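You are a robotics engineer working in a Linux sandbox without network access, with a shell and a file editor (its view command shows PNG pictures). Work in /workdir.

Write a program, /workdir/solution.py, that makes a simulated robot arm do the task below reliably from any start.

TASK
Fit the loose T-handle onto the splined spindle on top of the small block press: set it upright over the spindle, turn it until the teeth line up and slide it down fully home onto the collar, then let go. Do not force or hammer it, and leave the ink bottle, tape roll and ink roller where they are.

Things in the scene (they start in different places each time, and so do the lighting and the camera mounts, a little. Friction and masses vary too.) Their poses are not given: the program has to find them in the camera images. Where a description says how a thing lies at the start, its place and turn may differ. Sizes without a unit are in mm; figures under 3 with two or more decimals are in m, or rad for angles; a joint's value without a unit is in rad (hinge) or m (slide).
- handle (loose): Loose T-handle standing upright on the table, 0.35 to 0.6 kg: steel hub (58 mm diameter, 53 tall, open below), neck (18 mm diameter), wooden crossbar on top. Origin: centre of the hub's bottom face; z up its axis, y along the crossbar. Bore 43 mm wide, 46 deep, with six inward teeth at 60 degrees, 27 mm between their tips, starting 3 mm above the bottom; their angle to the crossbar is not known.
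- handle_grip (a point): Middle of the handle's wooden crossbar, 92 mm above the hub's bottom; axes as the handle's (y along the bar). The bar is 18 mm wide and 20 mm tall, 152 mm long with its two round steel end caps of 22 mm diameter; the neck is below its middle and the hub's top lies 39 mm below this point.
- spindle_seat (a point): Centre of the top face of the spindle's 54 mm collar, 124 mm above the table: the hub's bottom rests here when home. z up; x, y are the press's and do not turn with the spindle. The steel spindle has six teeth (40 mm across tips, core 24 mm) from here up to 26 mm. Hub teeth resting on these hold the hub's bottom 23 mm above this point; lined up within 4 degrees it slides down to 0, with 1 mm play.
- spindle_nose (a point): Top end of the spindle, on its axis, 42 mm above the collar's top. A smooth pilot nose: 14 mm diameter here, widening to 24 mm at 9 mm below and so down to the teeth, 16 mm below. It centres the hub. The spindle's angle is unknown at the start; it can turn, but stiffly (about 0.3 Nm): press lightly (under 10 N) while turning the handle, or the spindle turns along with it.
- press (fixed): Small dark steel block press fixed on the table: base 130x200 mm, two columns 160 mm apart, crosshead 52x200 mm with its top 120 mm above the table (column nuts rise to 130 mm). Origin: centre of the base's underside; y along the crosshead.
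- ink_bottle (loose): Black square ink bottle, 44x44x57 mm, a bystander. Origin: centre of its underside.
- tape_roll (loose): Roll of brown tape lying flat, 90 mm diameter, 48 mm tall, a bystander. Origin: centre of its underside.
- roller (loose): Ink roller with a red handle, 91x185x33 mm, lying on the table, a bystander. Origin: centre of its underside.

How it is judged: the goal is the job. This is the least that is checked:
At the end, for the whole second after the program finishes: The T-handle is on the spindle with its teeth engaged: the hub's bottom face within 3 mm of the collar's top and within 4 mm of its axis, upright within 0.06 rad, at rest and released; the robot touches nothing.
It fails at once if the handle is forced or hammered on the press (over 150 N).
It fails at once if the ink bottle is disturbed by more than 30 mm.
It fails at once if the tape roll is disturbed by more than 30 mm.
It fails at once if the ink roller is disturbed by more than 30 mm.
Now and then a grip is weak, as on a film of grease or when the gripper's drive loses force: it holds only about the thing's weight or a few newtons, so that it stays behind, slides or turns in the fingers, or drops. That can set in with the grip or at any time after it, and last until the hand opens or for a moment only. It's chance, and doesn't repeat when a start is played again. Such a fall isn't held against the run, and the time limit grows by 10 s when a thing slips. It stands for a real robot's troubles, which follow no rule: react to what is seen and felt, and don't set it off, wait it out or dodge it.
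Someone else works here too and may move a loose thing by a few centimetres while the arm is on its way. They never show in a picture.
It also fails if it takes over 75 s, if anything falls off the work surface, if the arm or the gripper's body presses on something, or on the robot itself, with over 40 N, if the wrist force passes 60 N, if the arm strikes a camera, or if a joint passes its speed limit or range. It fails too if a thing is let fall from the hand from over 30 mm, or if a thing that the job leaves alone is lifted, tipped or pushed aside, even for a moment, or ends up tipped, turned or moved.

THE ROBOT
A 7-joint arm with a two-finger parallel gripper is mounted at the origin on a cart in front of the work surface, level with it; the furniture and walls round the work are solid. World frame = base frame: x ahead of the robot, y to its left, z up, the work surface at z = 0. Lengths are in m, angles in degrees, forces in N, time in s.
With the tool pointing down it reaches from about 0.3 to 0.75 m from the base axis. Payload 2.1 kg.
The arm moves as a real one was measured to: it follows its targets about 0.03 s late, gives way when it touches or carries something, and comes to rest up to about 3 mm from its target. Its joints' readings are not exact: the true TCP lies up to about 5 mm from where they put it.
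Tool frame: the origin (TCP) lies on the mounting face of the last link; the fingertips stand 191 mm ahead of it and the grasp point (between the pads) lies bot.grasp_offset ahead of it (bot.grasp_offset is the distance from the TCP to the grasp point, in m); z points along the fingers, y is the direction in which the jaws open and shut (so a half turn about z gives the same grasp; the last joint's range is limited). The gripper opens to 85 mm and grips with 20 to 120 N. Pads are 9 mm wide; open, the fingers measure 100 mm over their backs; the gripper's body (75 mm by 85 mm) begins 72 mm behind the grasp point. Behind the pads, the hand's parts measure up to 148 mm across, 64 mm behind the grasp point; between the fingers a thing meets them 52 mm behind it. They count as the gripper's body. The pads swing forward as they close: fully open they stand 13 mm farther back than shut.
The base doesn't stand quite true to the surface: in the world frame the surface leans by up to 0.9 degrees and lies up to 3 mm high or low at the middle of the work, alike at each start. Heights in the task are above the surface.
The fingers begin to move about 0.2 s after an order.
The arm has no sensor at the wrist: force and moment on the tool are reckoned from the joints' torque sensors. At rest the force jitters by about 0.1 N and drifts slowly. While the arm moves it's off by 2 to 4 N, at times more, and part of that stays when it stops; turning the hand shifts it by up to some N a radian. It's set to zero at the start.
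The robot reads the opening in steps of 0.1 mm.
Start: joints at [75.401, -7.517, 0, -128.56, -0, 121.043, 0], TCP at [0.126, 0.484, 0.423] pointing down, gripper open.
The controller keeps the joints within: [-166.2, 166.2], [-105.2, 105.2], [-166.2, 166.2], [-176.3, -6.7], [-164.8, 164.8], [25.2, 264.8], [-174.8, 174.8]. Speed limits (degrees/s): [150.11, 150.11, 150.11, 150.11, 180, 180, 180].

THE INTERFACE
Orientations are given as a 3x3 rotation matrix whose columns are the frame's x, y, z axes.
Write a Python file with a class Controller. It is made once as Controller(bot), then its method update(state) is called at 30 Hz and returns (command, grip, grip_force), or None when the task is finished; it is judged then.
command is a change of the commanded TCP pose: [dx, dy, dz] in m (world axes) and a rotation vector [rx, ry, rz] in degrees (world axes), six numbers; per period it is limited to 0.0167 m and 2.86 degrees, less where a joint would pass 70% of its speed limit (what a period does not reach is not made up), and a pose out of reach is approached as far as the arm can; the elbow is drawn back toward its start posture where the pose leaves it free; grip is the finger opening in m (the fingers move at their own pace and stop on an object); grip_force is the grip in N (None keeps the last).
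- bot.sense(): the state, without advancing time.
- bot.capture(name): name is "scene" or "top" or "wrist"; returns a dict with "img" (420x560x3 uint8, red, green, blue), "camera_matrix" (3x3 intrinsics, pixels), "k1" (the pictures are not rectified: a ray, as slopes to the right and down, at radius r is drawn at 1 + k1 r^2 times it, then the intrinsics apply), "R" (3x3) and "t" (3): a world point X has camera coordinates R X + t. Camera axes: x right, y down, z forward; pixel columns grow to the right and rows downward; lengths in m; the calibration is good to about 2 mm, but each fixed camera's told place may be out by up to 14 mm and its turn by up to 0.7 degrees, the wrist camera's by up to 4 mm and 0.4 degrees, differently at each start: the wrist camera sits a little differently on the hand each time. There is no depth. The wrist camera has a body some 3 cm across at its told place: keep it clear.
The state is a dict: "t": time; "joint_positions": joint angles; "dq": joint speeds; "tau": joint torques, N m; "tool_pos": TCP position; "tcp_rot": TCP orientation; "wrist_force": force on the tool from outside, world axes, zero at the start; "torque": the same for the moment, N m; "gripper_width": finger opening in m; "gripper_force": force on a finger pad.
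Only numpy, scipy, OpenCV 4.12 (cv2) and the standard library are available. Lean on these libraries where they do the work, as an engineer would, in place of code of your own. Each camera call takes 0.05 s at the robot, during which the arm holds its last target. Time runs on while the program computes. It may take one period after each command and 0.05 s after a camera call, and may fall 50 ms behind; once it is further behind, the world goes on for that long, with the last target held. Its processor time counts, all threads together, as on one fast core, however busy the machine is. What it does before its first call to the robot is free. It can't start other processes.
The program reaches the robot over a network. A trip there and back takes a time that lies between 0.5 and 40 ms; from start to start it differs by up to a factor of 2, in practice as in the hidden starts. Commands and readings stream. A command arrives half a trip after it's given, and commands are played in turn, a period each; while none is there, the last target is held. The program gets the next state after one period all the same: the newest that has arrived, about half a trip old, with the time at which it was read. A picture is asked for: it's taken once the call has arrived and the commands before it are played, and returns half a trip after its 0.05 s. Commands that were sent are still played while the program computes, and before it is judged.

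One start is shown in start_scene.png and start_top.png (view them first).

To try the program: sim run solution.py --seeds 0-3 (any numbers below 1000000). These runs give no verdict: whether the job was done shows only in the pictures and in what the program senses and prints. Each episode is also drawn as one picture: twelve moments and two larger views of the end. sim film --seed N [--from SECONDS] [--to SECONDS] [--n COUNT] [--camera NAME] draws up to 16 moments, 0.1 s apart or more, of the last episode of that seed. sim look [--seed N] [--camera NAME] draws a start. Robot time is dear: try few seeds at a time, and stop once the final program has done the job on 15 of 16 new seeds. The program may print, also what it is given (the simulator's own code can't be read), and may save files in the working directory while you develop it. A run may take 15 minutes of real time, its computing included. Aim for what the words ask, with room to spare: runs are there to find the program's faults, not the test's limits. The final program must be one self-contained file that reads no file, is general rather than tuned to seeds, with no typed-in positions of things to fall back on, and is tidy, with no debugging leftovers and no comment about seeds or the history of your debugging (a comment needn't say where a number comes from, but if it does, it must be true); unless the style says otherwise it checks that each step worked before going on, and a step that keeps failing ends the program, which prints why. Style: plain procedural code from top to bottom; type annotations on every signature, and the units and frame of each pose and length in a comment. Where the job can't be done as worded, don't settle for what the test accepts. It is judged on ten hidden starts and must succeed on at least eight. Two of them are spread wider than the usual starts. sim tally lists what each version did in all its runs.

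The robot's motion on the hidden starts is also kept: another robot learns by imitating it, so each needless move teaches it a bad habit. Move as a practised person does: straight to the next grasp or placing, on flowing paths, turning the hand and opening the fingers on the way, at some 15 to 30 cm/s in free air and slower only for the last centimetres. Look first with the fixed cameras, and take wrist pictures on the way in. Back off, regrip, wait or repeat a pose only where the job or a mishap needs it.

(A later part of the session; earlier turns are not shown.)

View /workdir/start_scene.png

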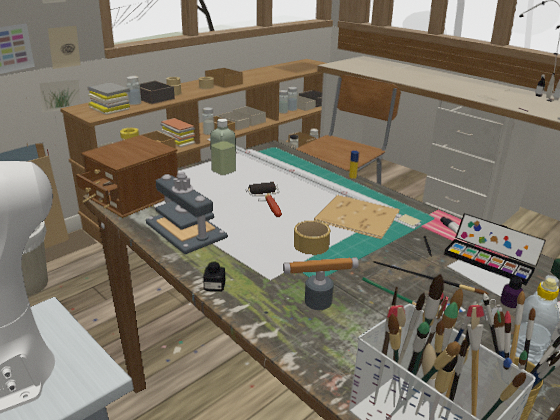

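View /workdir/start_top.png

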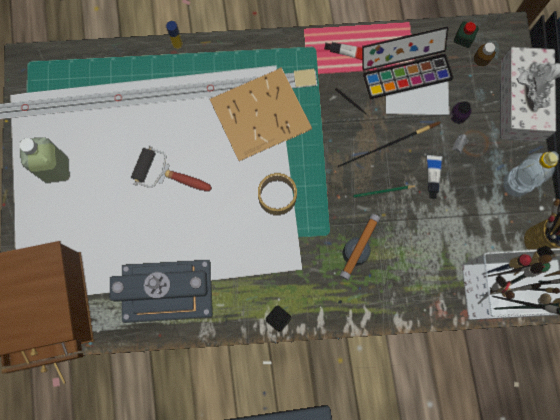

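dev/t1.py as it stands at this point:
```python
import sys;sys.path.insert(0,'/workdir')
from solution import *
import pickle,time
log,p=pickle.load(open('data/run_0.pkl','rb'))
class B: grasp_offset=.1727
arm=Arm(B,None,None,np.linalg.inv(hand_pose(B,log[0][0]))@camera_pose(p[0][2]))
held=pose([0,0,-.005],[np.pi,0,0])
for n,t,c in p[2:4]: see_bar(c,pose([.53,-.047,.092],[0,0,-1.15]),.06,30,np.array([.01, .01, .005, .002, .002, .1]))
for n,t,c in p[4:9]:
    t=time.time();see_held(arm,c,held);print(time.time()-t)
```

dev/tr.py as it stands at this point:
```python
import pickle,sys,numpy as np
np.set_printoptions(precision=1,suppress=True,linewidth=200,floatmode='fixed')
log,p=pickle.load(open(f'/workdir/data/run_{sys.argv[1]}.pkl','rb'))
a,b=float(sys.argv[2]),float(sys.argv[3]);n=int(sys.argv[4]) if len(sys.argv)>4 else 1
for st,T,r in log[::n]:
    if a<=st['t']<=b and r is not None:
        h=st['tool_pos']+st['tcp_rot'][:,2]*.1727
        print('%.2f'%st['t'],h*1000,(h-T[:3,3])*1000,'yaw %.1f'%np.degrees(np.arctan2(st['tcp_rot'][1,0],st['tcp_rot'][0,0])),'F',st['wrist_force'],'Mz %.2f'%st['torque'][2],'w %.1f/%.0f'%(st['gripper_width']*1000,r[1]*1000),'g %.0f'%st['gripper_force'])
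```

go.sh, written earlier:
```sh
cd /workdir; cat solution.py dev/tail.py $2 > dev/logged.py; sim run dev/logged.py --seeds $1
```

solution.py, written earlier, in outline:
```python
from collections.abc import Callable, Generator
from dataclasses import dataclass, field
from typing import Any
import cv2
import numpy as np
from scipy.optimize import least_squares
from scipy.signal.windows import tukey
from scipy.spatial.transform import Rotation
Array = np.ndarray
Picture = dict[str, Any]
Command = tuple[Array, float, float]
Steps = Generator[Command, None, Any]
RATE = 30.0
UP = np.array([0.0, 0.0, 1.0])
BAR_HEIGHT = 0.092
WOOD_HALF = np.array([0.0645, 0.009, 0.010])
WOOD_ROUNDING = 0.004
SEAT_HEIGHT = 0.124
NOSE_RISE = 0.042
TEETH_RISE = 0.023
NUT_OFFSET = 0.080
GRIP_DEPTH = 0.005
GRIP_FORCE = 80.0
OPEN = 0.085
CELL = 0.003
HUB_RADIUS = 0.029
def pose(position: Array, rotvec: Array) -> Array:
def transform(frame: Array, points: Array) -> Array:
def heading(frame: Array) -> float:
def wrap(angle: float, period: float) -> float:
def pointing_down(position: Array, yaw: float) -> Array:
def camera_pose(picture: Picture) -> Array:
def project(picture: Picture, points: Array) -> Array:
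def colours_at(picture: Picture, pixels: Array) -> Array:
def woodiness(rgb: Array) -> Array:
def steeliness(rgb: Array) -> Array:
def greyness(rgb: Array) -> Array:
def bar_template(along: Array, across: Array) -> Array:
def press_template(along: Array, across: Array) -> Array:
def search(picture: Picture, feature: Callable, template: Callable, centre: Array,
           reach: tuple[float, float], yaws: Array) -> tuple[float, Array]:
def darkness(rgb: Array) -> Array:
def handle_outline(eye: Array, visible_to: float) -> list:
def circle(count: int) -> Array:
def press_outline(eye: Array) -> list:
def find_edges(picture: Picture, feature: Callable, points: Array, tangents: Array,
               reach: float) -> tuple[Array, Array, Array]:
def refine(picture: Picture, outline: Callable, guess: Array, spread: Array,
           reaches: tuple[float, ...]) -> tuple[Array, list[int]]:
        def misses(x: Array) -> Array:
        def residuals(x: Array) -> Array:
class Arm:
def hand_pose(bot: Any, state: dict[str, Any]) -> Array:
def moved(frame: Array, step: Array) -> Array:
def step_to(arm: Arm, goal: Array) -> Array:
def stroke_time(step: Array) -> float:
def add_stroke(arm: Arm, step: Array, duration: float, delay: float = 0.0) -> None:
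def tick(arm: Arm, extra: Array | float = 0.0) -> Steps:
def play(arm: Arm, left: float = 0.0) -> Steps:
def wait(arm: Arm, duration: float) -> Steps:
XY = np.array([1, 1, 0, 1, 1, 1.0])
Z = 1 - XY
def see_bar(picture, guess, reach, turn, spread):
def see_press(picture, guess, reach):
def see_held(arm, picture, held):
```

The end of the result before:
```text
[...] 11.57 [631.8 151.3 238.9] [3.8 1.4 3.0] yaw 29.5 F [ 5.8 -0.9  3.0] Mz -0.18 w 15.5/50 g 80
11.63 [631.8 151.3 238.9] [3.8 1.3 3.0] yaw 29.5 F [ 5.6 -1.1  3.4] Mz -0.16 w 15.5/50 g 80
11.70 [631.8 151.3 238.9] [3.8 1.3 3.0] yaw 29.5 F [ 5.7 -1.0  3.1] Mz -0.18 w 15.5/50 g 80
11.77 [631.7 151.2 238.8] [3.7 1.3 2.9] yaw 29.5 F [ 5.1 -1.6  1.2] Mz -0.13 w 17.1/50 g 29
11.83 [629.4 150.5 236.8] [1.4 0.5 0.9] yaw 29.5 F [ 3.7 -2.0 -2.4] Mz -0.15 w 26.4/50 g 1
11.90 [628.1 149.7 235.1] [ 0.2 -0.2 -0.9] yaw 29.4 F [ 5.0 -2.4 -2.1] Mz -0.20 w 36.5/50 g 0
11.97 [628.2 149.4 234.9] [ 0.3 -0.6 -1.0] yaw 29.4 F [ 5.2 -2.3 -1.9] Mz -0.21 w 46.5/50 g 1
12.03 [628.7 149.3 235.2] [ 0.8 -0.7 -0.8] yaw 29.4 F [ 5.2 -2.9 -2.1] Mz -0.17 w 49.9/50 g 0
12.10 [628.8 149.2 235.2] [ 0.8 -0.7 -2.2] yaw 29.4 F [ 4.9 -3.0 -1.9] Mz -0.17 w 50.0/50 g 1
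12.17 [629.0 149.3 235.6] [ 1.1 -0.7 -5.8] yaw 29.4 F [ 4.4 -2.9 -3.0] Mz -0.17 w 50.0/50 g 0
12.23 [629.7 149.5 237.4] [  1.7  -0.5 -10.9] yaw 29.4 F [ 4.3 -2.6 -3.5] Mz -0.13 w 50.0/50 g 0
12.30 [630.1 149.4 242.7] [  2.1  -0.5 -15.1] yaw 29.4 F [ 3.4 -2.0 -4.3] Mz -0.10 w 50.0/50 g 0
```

```bash
cd /workdir; cat > solution.py <<'E'
"""Fit the T-handle onto the splined spindle of the block press.

Lengths are in m, angles in rad, forces in N and times in s unless marked otherwise.
A pose is a 4x4 matrix, in the world frame unless its comment names another. The frames:
  hand    origin at the grasp point, axes as the tool's (z along the fingers, y across the jaws)
  handle  origin in the middle of the crossbar, x along the bar, z up the hub's axis
  press   origin at the spindle's seat, x along the crosshead, z up
"held" is the handle's pose in the hand frame. A step is [dx, dy, dz, rx, ry, rz]: a shift of
the grasp point and a rotation vector about it, both in world axes.
"""
from collections.abc import Callable, Generator
from dataclasses import dataclass, field
from functools import partial
from typing import Any

import cv2
import numpy as np
from scipy.optimize import least_squares
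from scipy.signal.windows import tukey
from scipy.spatial.transform import Rotation

Array = np.ndarray
Picture = dict[str, Any]
Feature = Callable[[Array], Array]  # colours to a score that is high on the wanted part
Part = tuple[Feature, Array, Array, Array]  # feature, outline points, their tangents, a point within
Command = tuple[Array, float, float]
Steps = Generator[Command, None, Any]

# The handle (m, handle frame).
BAR_HEIGHT = 0.092  # from the hub's bottom to the middle of the bar
HUB_TOP = -0.039
HUB_RADIUS = 0.029
WOOD_HALF = np.array([0.0645, 0.009, 0.010])  # half sizes of the bar between its caps
WOOD_ROUNDING = 0.004

# The press (m, press frame). A "rise" is the height of the hub's bottom above the seat.
SEAT_HEIGHT = 0.124  # above the table
NOSE_RISE = 0.042
TEETH_RISE = 0.023
COLLAR_RADIUS = 0.027
NUT_OFFSET = 0.080
NUT_RADIUS = 0.0115

# The part of the table that the arm can work on (m, world x and y).
WORK_CENTRE = np.array([0.52, 0.0, 0.0])
WORK_REACH = (0.26, 0.45)

RATE = 30.0  # commands per second
SPEED = 0.28  # m/s in free air
TURN_SPEED = 1.25  # rad/s in free air
RAMP = 0.45  # s to get up to speed
GRIP_FORCE = 80.0
GRIP_DEPTH = 0.005  # m by which the bar's middle lies behind the grasp point
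WIDE, AJAR = 0.085, 0.050  # finger openings, m
HOVER = 0.050  # m above the grasp for the last look at the handle
CLEAR_RISE = NOSE_RISE + 0.016  # m at which the hub is carried
SEARCH_FORCE = 5.0  # N on the teeth while turning
SEAT_FORCE = 14.0  # N to push the hub home
CELL = 0.003  # m per cell of the coarse picture search
TRIES = 3  # of one step
ROUNDS = 5  # of the whole job

UP = np.array([0.0, 0.0, 1.0])
VERTICAL = np.array([0.0, 0.0, 1.0, 0.0, 0.0, 0.0])  # masks that split a step in two
SIDEWAYS = 1 - VERTICAL

# How far a fitted pose may stray from its guess: x, y, z (m) and rx, ry, rz (rad), own frame.
LEVEL = np.array([0.01, 0.01, 0.005, 0.002, 0.002, 0.1])
PINCHED = np.array([0.01, 0.005, 0.01, 0.002, 0.1, 0.02])


class Mishap(Exception):
    """A step did not work; the handle is not hanging in the hand."""


# ---------------------------------------------------------------- geometry

def pose(position: Array, rotvec: Array) -> Array:
    result = np.eye(4)
    result[:3, :3] = Rotation.from_rotvec(rotvec).as_matrix()
    result[:3, 3] = position
    return result


def transform(frame: Array, points: Array) -> Array:
    return points @ frame[:3, :3].T + frame[:3, 3]


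def moved(frame: Array, step: Array) -> Array:
    result = pose(frame[:3, 3] + step[:3], step[3:])
    result[:3, :3] = result[:3, :3] @ frame[:3, :3]
    return result


def heading(frame: Array) -> float:
    """World yaw of the frame's x axis."""
    return float(np.arctan2(frame[1, 0], frame[0, 0]))


def wrap(angle: float, period: float) -> float:
    return (angle + period / 2) % period - period / 2


def circle(count: int) -> Array:
    """Unit vectors round the z axis."""
    angles = np.arange(count) * 2 * np.pi / count
    return np.c_[np.cos(angles), np.sin(angles), np.zeros(count)]


# ---------------------------------------------------------------- vision

def take_picture(bot: Any, name: str) -> Picture:
    """A capture with float colours, so that NaN can stand for what is not seen."""
    picture = bot.capture(name)
    return {**picture, "img": picture["img"].astype(np.float32)}


def camera_pose(picture: Picture) -> Array:
    result = np.eye(4)
    result[:3, :3] = picture["R"].T
    result[:3, 3] = -picture["R"].T @ picture["t"]
    return result


def project(picture: Picture, points: Array) -> Array:
    """World points to pixels."""
    local = points @ picture["R"].T + picture["t"]
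    slopes = local[..., :2] / local[..., 2:]
    slopes = slopes * (1 + picture["k1"] * np.minimum((slopes**2).sum(-1, keepdims=True), 2.0))
    return slopes * np.diag(picture["camera_matrix"])[:2] + picture["camera_matrix"][:2, 2]


def colours_at(picture: Picture, pixels: Array) -> Array:
    return cv2.remap(picture["img"], pixels.astype(np.float32), None, cv2.INTER_LINEAR,
                     borderValue=(np.nan,) * 3)


def without_handle(picture: Picture, handle: Array) -> Picture:
    """The picture with the held handle's hub and bar blanked out."""
    hub = np.vstack([circle(24) * (HUB_RADIUS + 0.001) + UP * z for z in (-BAR_HEIGHT, HUB_TOP)])
    bar = np.vstack([np.roll(circle(12) * 0.013 + UP * x, 1, axis=1) for x in (-0.077, 0.077)])
    image = picture["img"].copy()
    for solid in (hub, bar):
        hull = cv2.convexHull(project(picture, transform(handle, solid)).round().astype(np.int32))
        cv2.fillConvexPoly(image, hull, (np.nan,) * 3)
    return {**picture, "img": image}


def woodiness(rgb: Array) -> Array:
    red, green, blue = np.moveaxis(rgb, -1, 0)
    return np.clip(np.minimum((red - green) / 0.3, (green - blue) / 0.15) / (red + 20), 0, 1)


def steeliness(rgb: Array) -> Array:
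    return np.log(np.clip(rgb.min(-1), 45, 170) / 45) / np.log(170 / 45)


def brightness(rgb: Array) -> Array:
    return rgb.min(-1) / 80


def darkness(rgb: Array) -> Array:
    return -np.log(rgb.mean(-1) + 10)


def bar_template(along: Array, across: Array) -> Array:
    """Zero-sum weights over the handle frame's x and y: wood, and none around it."""
    along, across = abs(along), abs(across)
    wood = (along < 0.064) & (across < 0.008)
    around = (along < 0.080) & (across < 0.022) & ((along > 0.067) | (across > 0.012))
    return wood / wood.sum() - around / around.sum()


def press_template(along: Array, across: Array) -> Array:
    """Zero-sum weights over the press frame's x and y: bright collar and nuts, dark crosshead."""
    from_axis, from_nut = np.hypot(along, across), np.hypot(abs(along) - NUT_OFFSET, across)
    collar = (from_axis > 0.018) & (from_axis < 0.026)
    nuts = from_nut < 0.009
    dark = (abs(along) < 0.098) & (abs(across) < 0.025) & (from_axis > 0.030) & (from_nut > 0.013)
    return (collar / collar.sum() + 2 * nuts / nuts.sum()) / 3 - dark / dark.sum()


def search(picture: Picture, feature: Feature, template: Callable[[Array, Array], Array],
           centre: Array, reach: tuple[float, float], yaws: Array) -> tuple[float, Array]:
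    """Score and pose of the template's best match in the level plane through a world point."""
    half = 35  # cells from the template's middle to its edge
    cells = [half + int(distance / CELL) for distance in reach]
    xs, ys = (centre[i] + CELL * np.arange(-cells[i], cells[i] + 1) for i in (0, 1))
    plane = np.stack(np.broadcast_arrays(xs[None], ys[:, None], centre[2]), -1)
    view = np.nan_to_num(feature(colours_at(picture, project(picture, plane))), nan=0.4)
    x, y = np.meshgrid(*[CELL * np.arange(-half, half + 1)] * 2)
    matches = []
    for yaw in yaws:
        kernel = template(x * np.cos(yaw) + y * np.sin(yaw), y * np.cos(yaw) - x * np.sin(yaw))
        scores = cv2.matchTemplate(view.astype(np.float32), kernel.astype(np.float32), cv2.TM_CCORR)
        _, score, _, place = cv2.minMaxLoc(scores)
        matches.append((score, place, yaw))
    score, (column, row), yaw = max(matches)
    return score, pose(plane[row + half, column + half], UP * yaw)


def handle_outline(eye: Array, shown_to: float = 1.0) -> list[Part]:
    """The wood's sides, its ends and the hub as seen from the eye, up to x = shown_to (handle frame)."""
    view = eye[1:] / np.linalg.norm(eye[1:])
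    normals = np.array([[view[1], -view[0]], [-view[1], view[0]]])
    rims = np.sign(normals) * (WOOD_HALF[1:] - WOOD_ROUNDING) + WOOD_ROUNDING * normals
    sides = np.array([[x, *rim] for rim in rims for x in np.linspace(-0.057, min(shown_to, 0.057), 24)])
    ends = np.array([[x, *(0.010 * view + offset * normals[0])] for x in (-WOOD_HALF[0], WOOD_HALF[0])
                     for offset in np.linspace(-0.004, 0.004, 6) if x < shown_to])

    ring = circle(72)
    facing = ring @ eye > HUB_RADIUS
    bottom, top = 0.001 - BAR_HEIGHT, HUB_TOP - 0.002
    hub, tangents = [], []
    for z, face_seen in ((bottom, eye[2] < bottom), (top, eye[2] > top)):
        rim = ring[facing != face_seen]
        hub += list(rim * HUB_RADIUS + UP * z)
        tangents += list(np.cross(UP, rim))
    for flank in ring[facing != np.roll(facing, 1)]:
        hub += [flank * HUB_RADIUS + UP * z for z in np.linspace(bottom, top, 8)[1:-1]]
        tangents += [UP] * 6
    hub, tangents = np.array(hub), np.array(tangents)
    rays = hub[:, 1:] - eye[1:]
    from_bar = abs(rays @ [eye[2], -eye[1]]) / np.linalg.norm(rays, axis=1)
    clear = (from_bar > 0.0115) & (hub[:, 0] < shown_to + 0.012)
    middle = np.zeros(3)
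    return [(woodiness, sides, np.tile([1.0, 0.0, 0.0], (len(sides), 1)), middle),
            (woodiness, ends, np.tile([0.0, *normals[0]], (len(ends), 1)), middle),
            (darkness, hub[clear], tangents[clear], UP * (bottom + top) / 2)]


def press_outline(eye: Array) -> list[Part]:
    """The rims of the collar and the two nuts (press frame), alike from any eye above them."""
    ring = circle(24)
    discs = [(np.zeros(3), COLLAR_RADIUS)] + [(np.array([x, 0, 0.001]), NUT_RADIUS) for x in (-NUT_OFFSET, NUT_OFFSET)]
    return [(brightness, centre + ring * radius, np.cross(UP, ring), centre) for centre, radius in discs]


def find_edges(picture: Picture, frame: Array, part: Part, reach: float) -> tuple[Array, Array, Array]:
    """Look across the outline, within reach pixels, for the feature's steepest fall outwards.

    Returns the edge pixels, the outward normals and which edges are distinct.
    """
    feature, points, tangents, within = part
    pixels = project(picture, transform(frame, points))
    along = project(picture, transform(frame, points + 1e-4 * tangents)) - pixels
    normals = np.c_[-along[:, 1], along[:, 0]] / np.linalg.norm(along, axis=1, keepdims=True)
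    normals *= np.sign(((pixels - project(picture, transform(frame, within))) * normals).sum(1, keepdims=True))
    offsets = np.arange(-reach - 1.5, reach + 1.6, 0.5)
    profiles = feature(colours_at(picture, pixels[:, None] + offsets[:, None] * normals[:, None]))
    fall = np.nan_to_num(profiles[:, :-4] - profiles[:, 4:])
    peak = fall[:, 1:-1].argmax(1) + 1
    before, at, after = (fall[np.arange(len(peak)), peak + i] for i in (-1, 0, 1))
    shift = offsets[peak + 2] + np.clip((after - before) / np.maximum(2 * at - before - after, 1e-6), -1, 1) / 4
    return pixels + shift[:, None] * normals, normals, at > 0.25


def refine(picture: Picture, outline: Callable[[Array], list[Part]], guess: Array, spread: Array,
           reaches: tuple[float, ...]) -> tuple[Array, list[int]]:
    """Fit an outline to the picture's edges; returns the pose and the points that fit, per part."""
    change = np.zeros(6)
    for reach in reaches:
        frame = guess @ pose(change[:3], change[3:])
        parts = outline((np.linalg.inv(frame) @ camera_pose(picture))[:3, 3])
        seen = [find_edges(picture, frame, part, reach) for part in parts]
        edges, normals, found = (np.concatenate(column) for column in zip(*seen))
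        points = np.vstack([part[1] for part in parts])
        scale = max(reach / 3, 1.0)  # pixels beyond which a miss counts as an outlier

        def misses(x: Array) -> Array:
            return ((project(picture, transform(guess @ pose(x[:3], x[3:]), points)) - edges) * normals).sum(1)

        def residuals(x: Array) -> Array:
            return np.r_[scale * np.arctan(misses(x)[found] / scale), x / spread]

        change = least_squares(residuals, change, x_scale=spread, max_nfev=10, ftol=1e-3).x
    fitting = np.split(found & (abs(misses(change)) < 1.2), np.cumsum([len(part[1]) for part in parts])[:-1])
    return guess @ pose(change[:3], change[3:]), [int(part.sum()) for part in fitting]


def see_standing(picture: Picture, guess: Array) -> Array | None:
    """The upright handle's pose, if it is within some centimetres of the guess."""
    yaws = heading(guess) + np.radians(np.arange(-40, 41, 5))
    _, rough = search(picture, woodiness, bar_template, guess[:3, 3] + UP * 0.008, (0.07, 0.07), yaws)
    rough[2, 3] = guess[2, 3]
    handle, (sides, ends, hub) = refine(picture, handle_outline, rough, LEVEL, (14, 5, 2))
    print("  bar", round(_, 2), sides, ends, hub, (handle[:3, 3] * 1000).round(1), np.degrees(heading(handle)).round(1))  #DBG
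    return handle if sides >= 26 and ends >= 4 else None


def see_held(picture: Picture, hand: Array, held: Array) -> Array | None:
    """The handle's pose in the hand, from the half of it that the fingers do not hide."""
    outline = partial(handle_outline, shown_to=-0.010)
    handle, (sides, ends, hub) = refine(picture, outline, hand @ held, PINCHED, (36, 12, 4, 2))
    print("  held", sides, ends, hub, ((np.linalg.inv(hand) @ handle)[:3, 3] * 1000).round(1), np.degrees(Rotation.from_matrix((np.linalg.inv(hand) @ handle)[:3, :3]).as_euler("ZYX")).round(1)[:2])  #DBG
    return np.linalg.inv(hand) @ handle if sides >= 30 and ends >= 4 else None


def see_press(picture: Picture, guess: Array) -> Array | None:
    """The press's pose, if two of its three bright discs show near the guess."""
    yaws = heading(guess) + np.radians(np.arange(-4, 5, 2))
    _, rough = search(picture, steeliness, press_template, guess[:3, 3], (0.04, 0.04), yaws)
    press, rims = refine(picture, press_outline, rough, LEVEL, (7, 4, 2))
    print("  press", round(_, 2), rims, (press[:3, 3] * 1000).round(1), ((press - guess)[:3, 3] * 1000).round(1), np.degrees(heading(press)).round(1))  #DBG
    return press if sorted(rims)[1] >= 11 and sum(rims) >= 30 else None


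# ---------------------------------------------------------------- motion

@dataclass
class Arm:
    bot: Any
    state: dict[str, Any]  # the newest reading
    target: Array  # commanded hand pose
    mount: Array  # wrist camera's pose in the hand frame
    opening: float = WIDE  # commanded finger opening, m
    plan: Array = field(default_factory=lambda: np.zeros((0, 6)))  # one step per coming period


def hand_pose(bot: Any, state: dict[str, Any]) -> Array:
    result = np.eye(4)
    result[:3, :3] = state["tcp_rot"]
    result[:3, 3] = state["tool_pos"] + state["tcp_rot"][:, 2] * bot.grasp_offset
    return result


def look(arm: Arm) -> tuple[Picture, Array]:
    """A wrist picture and the hand's pose when it was taken."""
    picture = take_picture(arm.bot, "wrist")
    return picture, camera_pose(picture) @ np.linalg.inv(arm.mount)


def lift_force(arm: Arm) -> float:
    return float(arm.state["wrist_force"][2])


def step_to(arm: Arm, goal: Array) -> Array:
    """The step from the end of the planned motion to a hand pose."""
    end = moved(arm.target, arm.plan.sum(0))
    return np.r_[goal[:3, 3] - end[:3, 3], Rotation.from_matrix(goal[:3, :3] @ end[:3, :3].T).as_rotvec()]


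def stroke_time(step: Array) -> float:
    cruise = max(np.linalg.norm(step[:3]) / SPEED, np.linalg.norm(step[3:]) / TURN_SPEED)
    return cruise + RAMP if cruise > RAMP else max(2 * np.sqrt(RAMP * cruise), 0.3)


def add_stroke(arm: Arm, step: Array, duration: float = 0.0, delay: float = 0.0, ramp: float = RAMP) -> float:
    """Overlay a smooth stroke on the plan, so that strokes blend; returns the time to its end."""
    duration = max(duration, stroke_time(step))
    first, count = max(round(delay * RATE), 0), round(duration * RATE)
    speed = tukey(count + 2, min(1.0, 2 * ramp / duration))[1:-1]
    arm.plan = np.pad(arm.plan, ((0, max(first + count - len(arm.plan), 0)), (0, 0)))
    arm.plan[first:first + count] += np.outer(speed / speed.sum(), step)
    return (first + count) / RATE


def brake(arm: Arm, periods: int) -> None:
    """Replace the plan by a stop within so many periods."""
    arm.plan = arm.plan[:periods] * np.linspace(1, 0, periods + 2)[1:-1, None][:len(arm.plan)]


def tick(arm: Arm, extra: Array | float = 0.0) -> Steps:
    """Command the next planned step, plus an extra one."""
    step = arm.plan[:1].sum(0) + extra
    arm.plan = arm.plan[1:]
    before, arm.target = arm.target, moved(arm.target, step)
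    tcp_shift = step[:3] - (arm.target[:3, 2] - before[:3, 2]) * arm.bot.grasp_offset
    yield np.r_[tcp_shift, np.degrees(step[3:])], arm.opening, GRIP_FORCE


def play(arm: Arm, left: float = 0.0, until: Callable[[], bool] = lambda: False) -> Steps:
    """Follow the plan until so many seconds of it are left; True if the condition ended it first."""
    while len(arm.plan) > left * RATE:
        if until():
            return True
        yield from tick(arm)
    return False


def wait(arm: Arm, duration: float, until: Callable[[], bool] = lambda: False) -> Steps:
    """Follow the plan for a time; True if the condition ended it first."""
    for _ in range(round(duration * RATE)):
        if until():
            return True
        yield from tick(arm)
    return False


def grip_lost(arm: Arm) -> bool:
    return arm.state["gripper_width"] < 0.010


def open_fingers(arm: Arm, opening: float) -> Steps:
    """Open until the fingers stand clear of what they held."""
    arm.opening, clear = opening, min(arm.state["gripper_width"] + 0.012, opening - 0.003)
    yield from wait(arm, 1.5, lambda: arm.state["gripper_width"] > clear)


# ---------------------------------------------------------------- the job

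NOMINAL_HELD = pose(-UP * GRIP_DEPTH, np.array([np.pi, 0.0, 0.0]))


def grasp_pose(handle: Array, above: float) -> Array:
    """The hand's pose for gripping the upright handle, raised by some distance."""
    return pose(handle[:3, 3] + UP * above, UP * heading(handle)) @ np.linalg.inv(NOMINAL_HELD)


def across(press: Array) -> float:
    """World yaw at right angles to the crosshead, pointing away from the robot."""
    return wrap(heading(press) + np.pi / 2, np.pi)


def hub_in_press(arm: Arm, held: Array, press: Array) -> Array:
    """The hub's bottom relative to the seat (world axes)."""
    return transform(hand_pose(arm.bot, arm.state) @ held, -UP * BAR_HEIGHT) - press[:3, 3]


def over_spindle(press: Array, held: Array, yaw: float, rise: float) -> Array:
    """The hand's pose that holds the handle upright on the spindle's axis."""
    return pose(press[:3, 3] + UP * (rise + BAR_HEIGHT), UP * yaw) @ np.linalg.inv(held)


def survey(arm: Arm) -> tuple[Array, Array]:
    """Rough poses of the handle and the press from the top camera."""
    picture = take_picture(arm.bot, "top")
    bar_score, handle = search(picture, woodiness, bar_template, WORK_CENTRE + UP * BAR_HEIGHT,
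                               WORK_REACH, np.radians(np.arange(0, 180, 5)))
    press_score, press = search(picture, steeliness, press_template, WORK_CENTRE + UP * SEAT_HEIGHT,
                                WORK_REACH, np.radians(np.arange(0, 180, 3)))
    print("  top", bar_score, press_score)  #DBG
    return handle, press


def handier_way_round(arm: Arm, handle: Array, press: Array) -> Array:
    """The handle's pose or its half turn, whichever needs less turning within the wrist's range."""
    bearing = np.arctan2(handle[1, 3], handle[0, 3])
    yaws = [bearing + wrap(heading(handle) + flip - bearing, 2 * np.pi) for flip in (0, np.pi)]
    yaw = min((yaw for yaw in yaws if abs(yaw - bearing) < np.radians(130)),
              key=lambda yaw: abs(yaw - heading(arm.target)) + abs(yaw - across(press)))
    return pose(handle[:3, 3], UP * yaw)


def pick(arm: Arm, handle: Array) -> Steps:
    """Reach for the upright handle, looking on the way in, and grip its bar; returns held."""
    step = step_to(arm, grasp_pose(handle, HOVER))
    arrival = add_stroke(arm, step * SIDEWAYS)
    add_stroke(arm, step * VERTICAL, 1.0, arrival - 0.65 if step[2] < 0 else 0.0)
    yield from play(arm, 0.6)
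    seen = see_standing(look(arm)[0], handle)
    if seen is not None:
        handle = seen
        add_stroke(arm, step_to(arm, grasp_pose(handle, HOVER)), 0.6)
    yield from play(arm, 0.15)
    handle = see_standing(look(arm)[0], handle)
    if handle is None:
        raise Mishap("the handle is not where it was seen")

    step = step_to(arm, grasp_pose(handle, 0.0))
    arrival = add_stroke(arm, step * SIDEWAYS)
    add_stroke(arm, step * VERTICAL, 0.65, arrival - 0.35)
    free = lift_force(arm)
    yield from play(arm, 0.55)
    arm.opening = AJAR
    if (yield from play(arm, 0.3, lambda: lift_force(arm) > free + 12)):
        raise Mishap("the fingers met something on the way down")
    arm.opening = 0.0
    if (yield from play(arm, 0.0, lambda: lift_force(arm) > free + 12)):
        raise Mishap("the fingers met something on the way down")
    yield from wait(arm, 1.0, lambda: arm.state["gripper_force"] > GRIP_FORCE / 2 or arm.state["gripper_width"] < 0.017)
    yield from wait(arm, 0.07)
    held = see_held(*look(arm), NOMINAL_HELD)
    if held is None or abs(held[0, 3]) > 0.008 or not 0.010 < arm.state["gripper_width"] < 0.022:
        raise Mishap("the bar is not gripped at its middle")
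    return held


def carry(arm: Arm, held: Array, press: Array) -> Steps:
    """Lift the handle and swing it over the spindle; returns the bar's world yaw there."""
    # With the bar roughly across the crosshead, the wrist camera sees a nut on either side of the hub.
    yaw = across(press) + np.clip(wrap(heading(arm.target) - across(press), 2 * np.pi), -0.4, 0.4)
    step = step_to(arm, over_spindle(press, held, yaw, CLEAR_RISE + 0.004))
    add_stroke(arm, step * VERTICAL, 1.2)
    add_stroke(arm, step * SIDEWAYS, delay=0.5)
    if (yield from play(arm, 0.2, partial(grip_lost, arm))):
        raise Mishap("the handle slipped out of the fingers")
    return yaw


def give_way(arm: Arm, force: float, wanted: float, gain: float, speed: float) -> Array:
    """A step that brings the downward push toward the wanted force and eases sideways strain."""
    strain = (hand_pose(arm.bot, arm.state) - arm.target)[:2, 3]
    ease = 3.0 * (strain - np.clip(strain, -0.001, 0.001))
    return np.r_[ease, np.clip(gain * (force - wanted), -speed, speed), 0, 0, 0] / RATE


def set_on_spindle(arm: Arm, held: Array, press: Array, yaw: float) -> Steps:
    """Sight the spindle and lower the hub over its nose; returns held, press and the free-hanging force."""
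    picture, hand = look(arm)
    held = see_held(picture, hand, held)
    press = see_press(without_handle(picture, hand @ held), press)
    step = step_to(arm, over_spindle(press, held, yaw, TEETH_RISE + 0.004))
    arrival = add_stroke(arm, step * SIDEWAYS)
    add_stroke(arm, step * VERTICAL, 0.8, arrival - 0.25)
    forces = []
    while len(arm.plan) > 0.2 * RATE:
        forces.append(lift_force(arm))
        yield from tick(arm)
    return held, press, float(np.median(forces))


def engage(arm: Arm, held: Array, press: Array, free: float) -> Steps:
    """Rest the hub lightly on the teeth, turn it until it drops in and push it home."""
    def rise() -> float:
        return float(hub_in_press(arm, held, press)[2])

    def push() -> float:
        return lift_force(arm) - free

    while push() < SEARCH_FORCE - 1 and rise() > TEETH_RISE - 0.006:
        yield from tick(arm, give_way(arm, push(), SEARCH_FORCE, 0.004, 0.016))
    print("  touch", arm.state["t"], (hub_in_press(arm, held, press) * 1000).round(1), free)  #DBG
    if rise() > TEETH_RISE - 0.006:
        way = -1.0 if wrap(heading(arm.target) - across(press), 2 * np.pi) > 0 else 1.0
        brake(arm, 2)
        add_stroke(arm, np.r_[0, 0, 0, UP * way * np.radians(75)], 2.5, ramp=0.2)
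        levels = []
        while len(arm.plan):
            levels.append(rise())
            if len(levels) > 3 and levels[-1] < np.median(levels[-12:]) - 0.0007:
                break
            yield from tick(arm, give_way(arm, push(), SEARCH_FORCE, 0.002, 0.016))
        print("  drop", arm.state["t"], len(arm.plan), (hub_in_press(arm, held, press) * 1000).round(1))  #DBG
        brake(arm, 1)
    levels = []
    while len(levels) < 6 or levels[-6] - levels[-1] > 0.0003 or push() < SEAT_FORCE * 0.7:
        levels.append(rise())
        yield from tick(arm, give_way(arm, push(), SEAT_FORCE, 0.004, 0.045))
    print("  seat", arm.state["t"], (hub_in_press(arm, held, press) * 1000).round(1), push())  #DBG


def let_go(arm: Arm, press: Array) -> Steps:
    """Release the bar, rise clear of it and check that the handle stays home."""
    add_stroke(arm, step_to(arm, hand_pose(arm.bot, arm.state)) * VERTICAL)
    yield from open_fingers(arm, AJAR)
    add_stroke(arm, VERTICAL * 0.07, 0.75)
    yield from play(arm)
    handle = see_standing(look(arm)[0], pose(press[:3, 3] + UP * BAR_HEIGHT, UP * heading(arm.target)))
    print("  final", ((handle[:3, 3] - press[:3, 3] - UP * BAR_HEIGHT) * 1000).round(1))  #DBG


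def do_job(arm: Arm) -> Steps:
    handle, press = survey(arm)
    try:
        held = yield from pick(arm, handier_way_round(arm, handle, press))
        yaw = yield from carry(arm, held, press)
        held, press, free = yield from set_on_spindle(arm, held, press, yaw)
        yield from engage(arm, held, press, free)
        yield from let_go(arm, press)
    except Mishap as mishap:
        print(arm.state["t"], mishap)
        brake(arm, 8)
        yield from wait(arm, 1.0)
        look(arm)


class Controller:
    def __init__(self, bot: Any) -> None:
        cv2.setNumThreads(1)
        wrist = take_picture(bot, "wrist")
        state = bot.sense()
        hand = hand_pose(bot, state)
        self.arm = Arm(bot, state, hand, np.linalg.inv(hand) @ camera_pose(wrist))
        self.steps = do_job(self.arm)

    def update(self, state: dict[str, Any]) -> Command | None:
        self.arm.state = state
        return next(self.steps, None)
E
cat > dev/t1.py <<'E'
import sys;sys.path.insert(0,'/workdir')
from solution import *
import pickle,time
class B: grasp_offset=.1727
for k in (0,1):
  log,p=pickle.load(open(f'data/run_{k}.pkl','rb'))
  F=lambda c:{**c,'img':c['img'].astype(np.float32)}
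  mount=np.linalg.inv(hand_pose(B,log[0][0]))@camera_pose(p[0][2])
  for n,t,c in p[2:4]: t=time.time();see_standing(F(c),pose([.53,-.047,.092],[0,0,-1.15]));print(time.time()-t)
  for n,t,c in p[6:9]:
    t=time.time();hand=camera_pose(c)@np.linalg.inv(mount);h=see_held(F(c),hand,NOMINAL_HELD);see_press(without_handle(F(c),hand@h),pose([.604,.163,.124],[0,0,1.244]));print(time.time()-t)
E
python3 dev/t1.py && sh dev/go.sh 0; python3 dev/tr.py 2 5.5 11
```

```text
  bar 0.97 48 12 27 [531.8 -48.   92.4] -66.1
0.046071529388427734
  bar 0.98 48 12 19 [531.8 -47.5  94.1] -66.1
0.03763413429260254
  held 48 6 23 [ 0.2 -2.2 -5.7] [-0.1  0.8]
  press 0.17 [21, 0, 0] [598.  166.8 121.5] [-6.   3.8 -2.5] 75.3
0.04592180252075195
  held 48 6 23 [ 0.2 -2.1 -5.7] [-0.1  0.7]
  press 0.49 [8, 24, 24] [598.1 166.  128.2] [-5.9  3.   4.2] 71.5
0.04442954063415527
  held 48 6 24 [ 0.2 -2.3 -6.1] [-0.3  1. ]
  press 0.47 [9, 20, 24] [596.5 170.  127.2] [-7.5  7.   3.2] 71.3
0.0444798469543457
  bar 0.97 48 12 27 [531.8 -48.   92.4] -66.1
0.03293013572692871
  bar 0.98 48 12 19 [531.8 -47.5  94.1] -66.1
0.0318303108215332
  held 48 6 23 [ 0.  -2.1 -6.5] [-0.1  0.8]
  press 0.17 [22, 0, 3] [598.  166.6 122.4] [-6.   3.6 -1.6] 70.7
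0.04115867614746094
  held 48 6 24 [-0.  -2.1 -6.5] [-0.2  0.7]
  press 0.42 [14, 24, 9] [598.3 165.9 128.9] [-5.7  2.9  4.9] 71.4
0.03910946846008301
  held 48 6 22 [-0.  -2.3 -6.7] [-0.3  1. ]
  press 0.47 [7, 24, 24] [596.6 169.9 127.3] [-7.4  6.9  3.3] 71.4
0.03624129295349121
seed 0: ran (7.19 s, 0.07 s of it while the program computed)
  peaks (forces smoothed over 0.04 s; joint_speed as a share of its limit): {'wrist_N': 3.76, 'joint_speed': 0.35}
  printed:
    log 2
      top 0.9289552569389343 0.4905206561088562
      bar 0.96 48 12 50 [525.2 -42.3  91.2] 113.6
      bar 0.97 48 12 34 [524.9 -42.9  93. ] 113.7
      held 47 6 24 [-0.2 -2.2 -6.7] [0.1 0.3]
    4.8167 the handle slipped out of the fingers
seed 0 drawn, picture: /workdir/pics/film_22_0.png
1 run
5.52 [525.7 -40.0 179.7] [0.1 0.9 0.0] yaw 112.6 F [-4.5 -0.7 -0.2] Mz 0.01 w 0.0/0 g 0
5.55 [525.7 -39.9 179.7] [0.1 1.1 0.0] yaw 112.6 F [-4.4 -0.6 -0.0] Mz 0.01 w 0.0/0 g 0
5.58 [525.7 -39.8 179.7] [ 0.1  1.1 -0.0] yaw 112.6 F [-4.5 -0.6 -0.3] Mz 0.01 w 0.0/0 g 0
5.62 [525.7 -39.9 179.6] [ 0.1  1.1 -0.0] yaw 112.6 F [-4.6 -0.6 -0.1] Mz 0.02 w 0.0/0 g 0
5.65 [525.7 -39.9 179.6] [ 0.1  1.0 -0.0] yaw 112.6 F [-4.6 -0.6 -0.2] Mz 0.01 w 0.0/0 g 0
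5.68 [525.7 -40.0 179.6] [ 0.1  0.9 -0.0] yaw 112.6 F [-4.4 -0.9 -0.2] Mz 0.02 w 0.0/0 g 0
5.72 [525.7 -40.1 179.6] [ 0.1  0.9 -0.1] yaw 112.6 F [-4.3 -0.8 -0.5] Mz 0.03 w 0.0/0 g 0
5.75 [525.7 -40.1 179.6] [ 0.1  0.8 -0.1] yaw 112.6 F [-4.3 -0.9 -0.3] Mz 0.02 w 0.0/0 g 0
5.78 [525.7 -40.2 179.6] [ 0.1  0.8 -0.1] yaw 112.6 F [-4.3 -0.8 -0.2] Mz 0.00 w 0.0/0 g 0
```

```bash
cd /workdir; python3 dev/tr.py 2 3.6 5.2; sim film --seed 0 --from 4.2 --to 5.3 --n 8
```

View /workdir/pics/film_22_0.png

```text
3.62 [524.5 -42.5 132.8] [-0.5  0.4 11.7] yaw 113.6 F [-5.2 -0.6  0.3] Mz 0.01 w 85.0/50 g 0
3.65 [524.1 -42.3 130.1] [-0.8  0.5 13.4] yaw 113.6 F [-4.9  0.1  0.7] Mz -0.02 w 85.0/50 g 0
3.68 [523.9 -42.3 126.4] [-1.1  0.6 14.3] yaw 113.6 F [-4.9  0.5  1.2] Mz -0.03 w 85.0/50 g 0
3.72 [523.7 -42.3 121.9] [-1.2  0.5 14.4] yaw 113.6 F [-4.5 -0.0  0.2] Mz -0.02 w 85.0/50 g 0
3.75 [523.6 -42.5 116.7] [-1.3  0.4 13.5] yaw 113.6 F [-4.9  0.6 -0.8] Mz -0.07 w 83.6/0 g 0
3.78 [523.6 -42.7 111.2] [-1.3  0.1 11.9] yaw 113.6 F [-4.4 -0.6  0.1] Mz 0.00 w 79.0/0 g 0
3.82 [523.7 -43.0 105.6] [-1.3 -0.1  9.8] yaw 113.6 F [-3.5 -1.2 -0.1] Mz 0.03 w 74.0/0 g 0
3.85 [523.8 -43.1 100.3] [-1.1 -0.2  7.3] yaw 113.6 F [-5.0 -1.1 -0.1] Mz 0.01 w 69.1/0 g 0
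3.88 [524.0 -43.1  95.6] [-0.9 -0.3  4.8] yaw 113.6 F [-4.2 -0.8 -1.1] Mz -0.00 w 64.1/0 g 0
3.92 [524.3 -43.1  91.8] [-0.6 -0.2  2.4] yaw 113.6 F [-4.5  0.3 -1.5] Mz -0.04 w 59.1/0 g 0
3.95 [524.5 -42.9  89.1] [-0.4 -0.1  0.5] yaw 113.6 F [-5.3  0.1 -1.2] Mz -0.04 w 54.1/0 g 0
3.98 [524.8 -42.8  87.4] [-0.1  0.1 -0.8] yaw 113.6 F [-5.1  0.4 -1.0] Mz -0.05 w 49.1/0 g 0
4.02 [525.0 -42.6  86.7] [ 0.1  0.2 -1.4] yaw 113.6 F [-5.3  0.9 -0.7] Mz -0.07 w 44.1/0 g 0
4.05 [525.2 -42.5  86.6] [ 0.3  0.4 -1.4] yaw 113.6 F [-5.2  1.0 -0.2] Mz -0.07 w 39.1/0 g 0
4.08 [525.3 -42.4  86.9] [ 0.4  0.5 -1.1] yaw 113.5 F [-5.3  0.8 -0.1] Mz -0.06 w 34.1/0 g 0
4.12 [525.5 -42.4  87.4] [ 0.6  0.5 -0.6] yaw 113.5 F [-4.8  0.4  0.0] Mz -0.05 w 29.1/0 g 0
4.15 [525.7 -42.4  87.8] [ 0.8  0.5 -0.2] yaw 113.5 F [-4.9  0.9  0.2] Mz -0.08 w 24.1/0 g 0
4.18 [525.9 -42.5  88.2] [1.0 0.4 0.1] yaw 113.6 F [-3.7  0.5  0.6] Mz -0.07 w 19.1/0 g 0
4.22 [526.1 -42.4  88.5] [1.2 0.4 0.4] yaw 113.6 F [-3.6  0.6 -0.4] Mz -0.11 w 15.6/0 g 80
4.25 [526.0 -42.4  88.5] [1.1 0.5 0.5] yaw 113.7 F [-4.0  1.0  1.7] Mz -0.07 w 15.6/0 g 79
4.28 [526.1 -42.3  88.5] [1.2 0.6 0.4] yaw 113.7 F [-4.0  0.7  1.2] Mz -0.07 w 15.6/0 g 79
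4.38 [526.0 -42.3  88.5] [ 1.1  0.5 -0.0] yaw 113.7 F [-3.5  0.4 -0.6] Mz -0.05 w 15.6/0 g 78
4.42 [526.1 -42.3  88.5] [ 1.2  0.6 -0.9] yaw 113.7 F [-3.7  0.6  0.2] Mz -0.05 w 15.6/0 g 78
4.45 [526.1 -42.2  88.5] [ 1.2  0.6 -2.4] yaw 113.7 F [-3.5  0.2 -3.4] Mz -0.06 w 16.0/0 g 63
4.48 [526.0 -42.2  88.5] [ 1.1  0.6 -4.7] yaw 113.7 F [-3.7  0.7 -2.2] Mz -0.05 w 17.4/0 g 20
4.52 [526.0 -42.3  88.7] [ 1.1  0.6 -7.6] yaw 113.7 F [-3.8  0.5 -2.4] Mz -0.04 w 17.6/0 g 14
4.55 [526.2 -42.3  89.5] [  1.3   0.6 -10.8] yaw 113.7 F [-3.9  0.7 -3.0] Mz -0.06 w 17.6/0 g 13
4.58 [526.3 -42.3  91.3] [  1.4   0.6 -13.9] yaw 113.7 F [-4.0  0.4 -3.7] Mz -0.05 w 17.6/0 g 12
4.62 [526.4 -42.3  94.3] [  1.5   0.6 -16.7] yaw 113.7 F [-5.5  0.2 -4.1] Mz -0.04 w 17.6/0 g 11
4.65 [526.4 -42.3  98.5] [  1.4   0.6 -19.0] yaw 113.7 F [-5.3 -0.5 -4.7] Mz -0.02 w 17.6/0 g 10
4.68 [526.3 -42.2 104.1] [  1.4   0.6 -20.5] yaw 113.7 F [-5.4 -0.3 -4.2] Mz -0.03 w 17.6/0 g 9
4.72 [526.4 -42.2 111.0] [  1.5   0.6 -21.2] yaw 113.7 F [-4.8 -0.2 -2.8] Mz -0.02 w 17.6/0 g 7
4.75 [526.5 -42.2 118.9] [  1.6   0.6 -21.2] yaw 113.7 F [-4.8 -1.1 -3.7] Mz 0.01 w 17.6/0 g 5
4.78 [526.7 -42.2 127.5] [  1.7   0.6 -20.5] yaw 113.7 F [-4.9 -0.6 -2.6] Mz -0.01 w 13.4/0 g 0
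4.82 [527.0 -42.2 136.6] [  2.1   0.7 -18.4] yaw 113.7 F [-4.1 -0.5 -1.9] Mz 0.00 w 5.3/0 g 0
4.85 [527.2 -42.1 145.9] [  2.2   0.7 -15.3] yaw 113.7 F [-4.0 -0.9 -1.3] Mz 0.01 w 0.5/0 g 0
4.88 [527.1 -42.0 154.6] [  2.1   0.7 -11.8] yaw 113.7 F [-4.1  0.1 -0.5] Mz -0.04 w 0.1/0 g 0
4.92 [526.7 -41.9 162.5] [ 1.7  0.5 -8.4] yaw 113.7 F [-3.6  0.2 -0.0] Mz -0.03 w 0.0/0 g 0
4.95 [526.3 -41.9 169.1] [ 1.1  0.2 -5.3] yaw 113.6 F [-4.4  0.1 -0.6] Mz -0.03 w 0.0/0 g 0
4.98 [526.0 -41.7 174.2] [ 0.6 -0.1 -2.8] yaw 113.4 F [-4.9 -1.0  0.1] Mz 0.03 w 0.0/0 g 0
5.02 [525.8 -41.6 177.9] [ 0.2 -0.4 -0.8] yaw 113.2 F [-5.2 -0.3 -0.2] Mz -0.01 w 0.0/0 g 0
5.05 [525.8 -41.3 180.3] [ 0.1 -0.3  0.6] yaw 113.0 F [-4.3 -0.6  0.4] Mz 0.00 w 0.0/0 g 0
5.08 [525.9 -40.9 181.4] [0.3 0.1 1.8] yaw 112.8 F [-4.3 -0.8  0.3] Mz 0.01 w 0.0/0 g 0
5.12 [526.1 -40.4 181.8] [0.5 0.6 2.1] yaw 112.6 F [-4.3 -0.9 -0.3] Mz 0.01 w 0.0/0 g 0
5.15 [526.1 -39.8 181.5] [0.5 1.1 1.9] yaw 112.6 F [-4.9 -0.8 -0.6] Mz 0.02 w 0.0/0 g 0
5.18 [526.0 -39.4 181.0] [0.3 1.5 1.3] yaw 112.7 F [-5.2 -1.0 -0.2] Mz 0.04 w 0.0/0 g 0
picture: /workdir/pics/part_0_0.png
```

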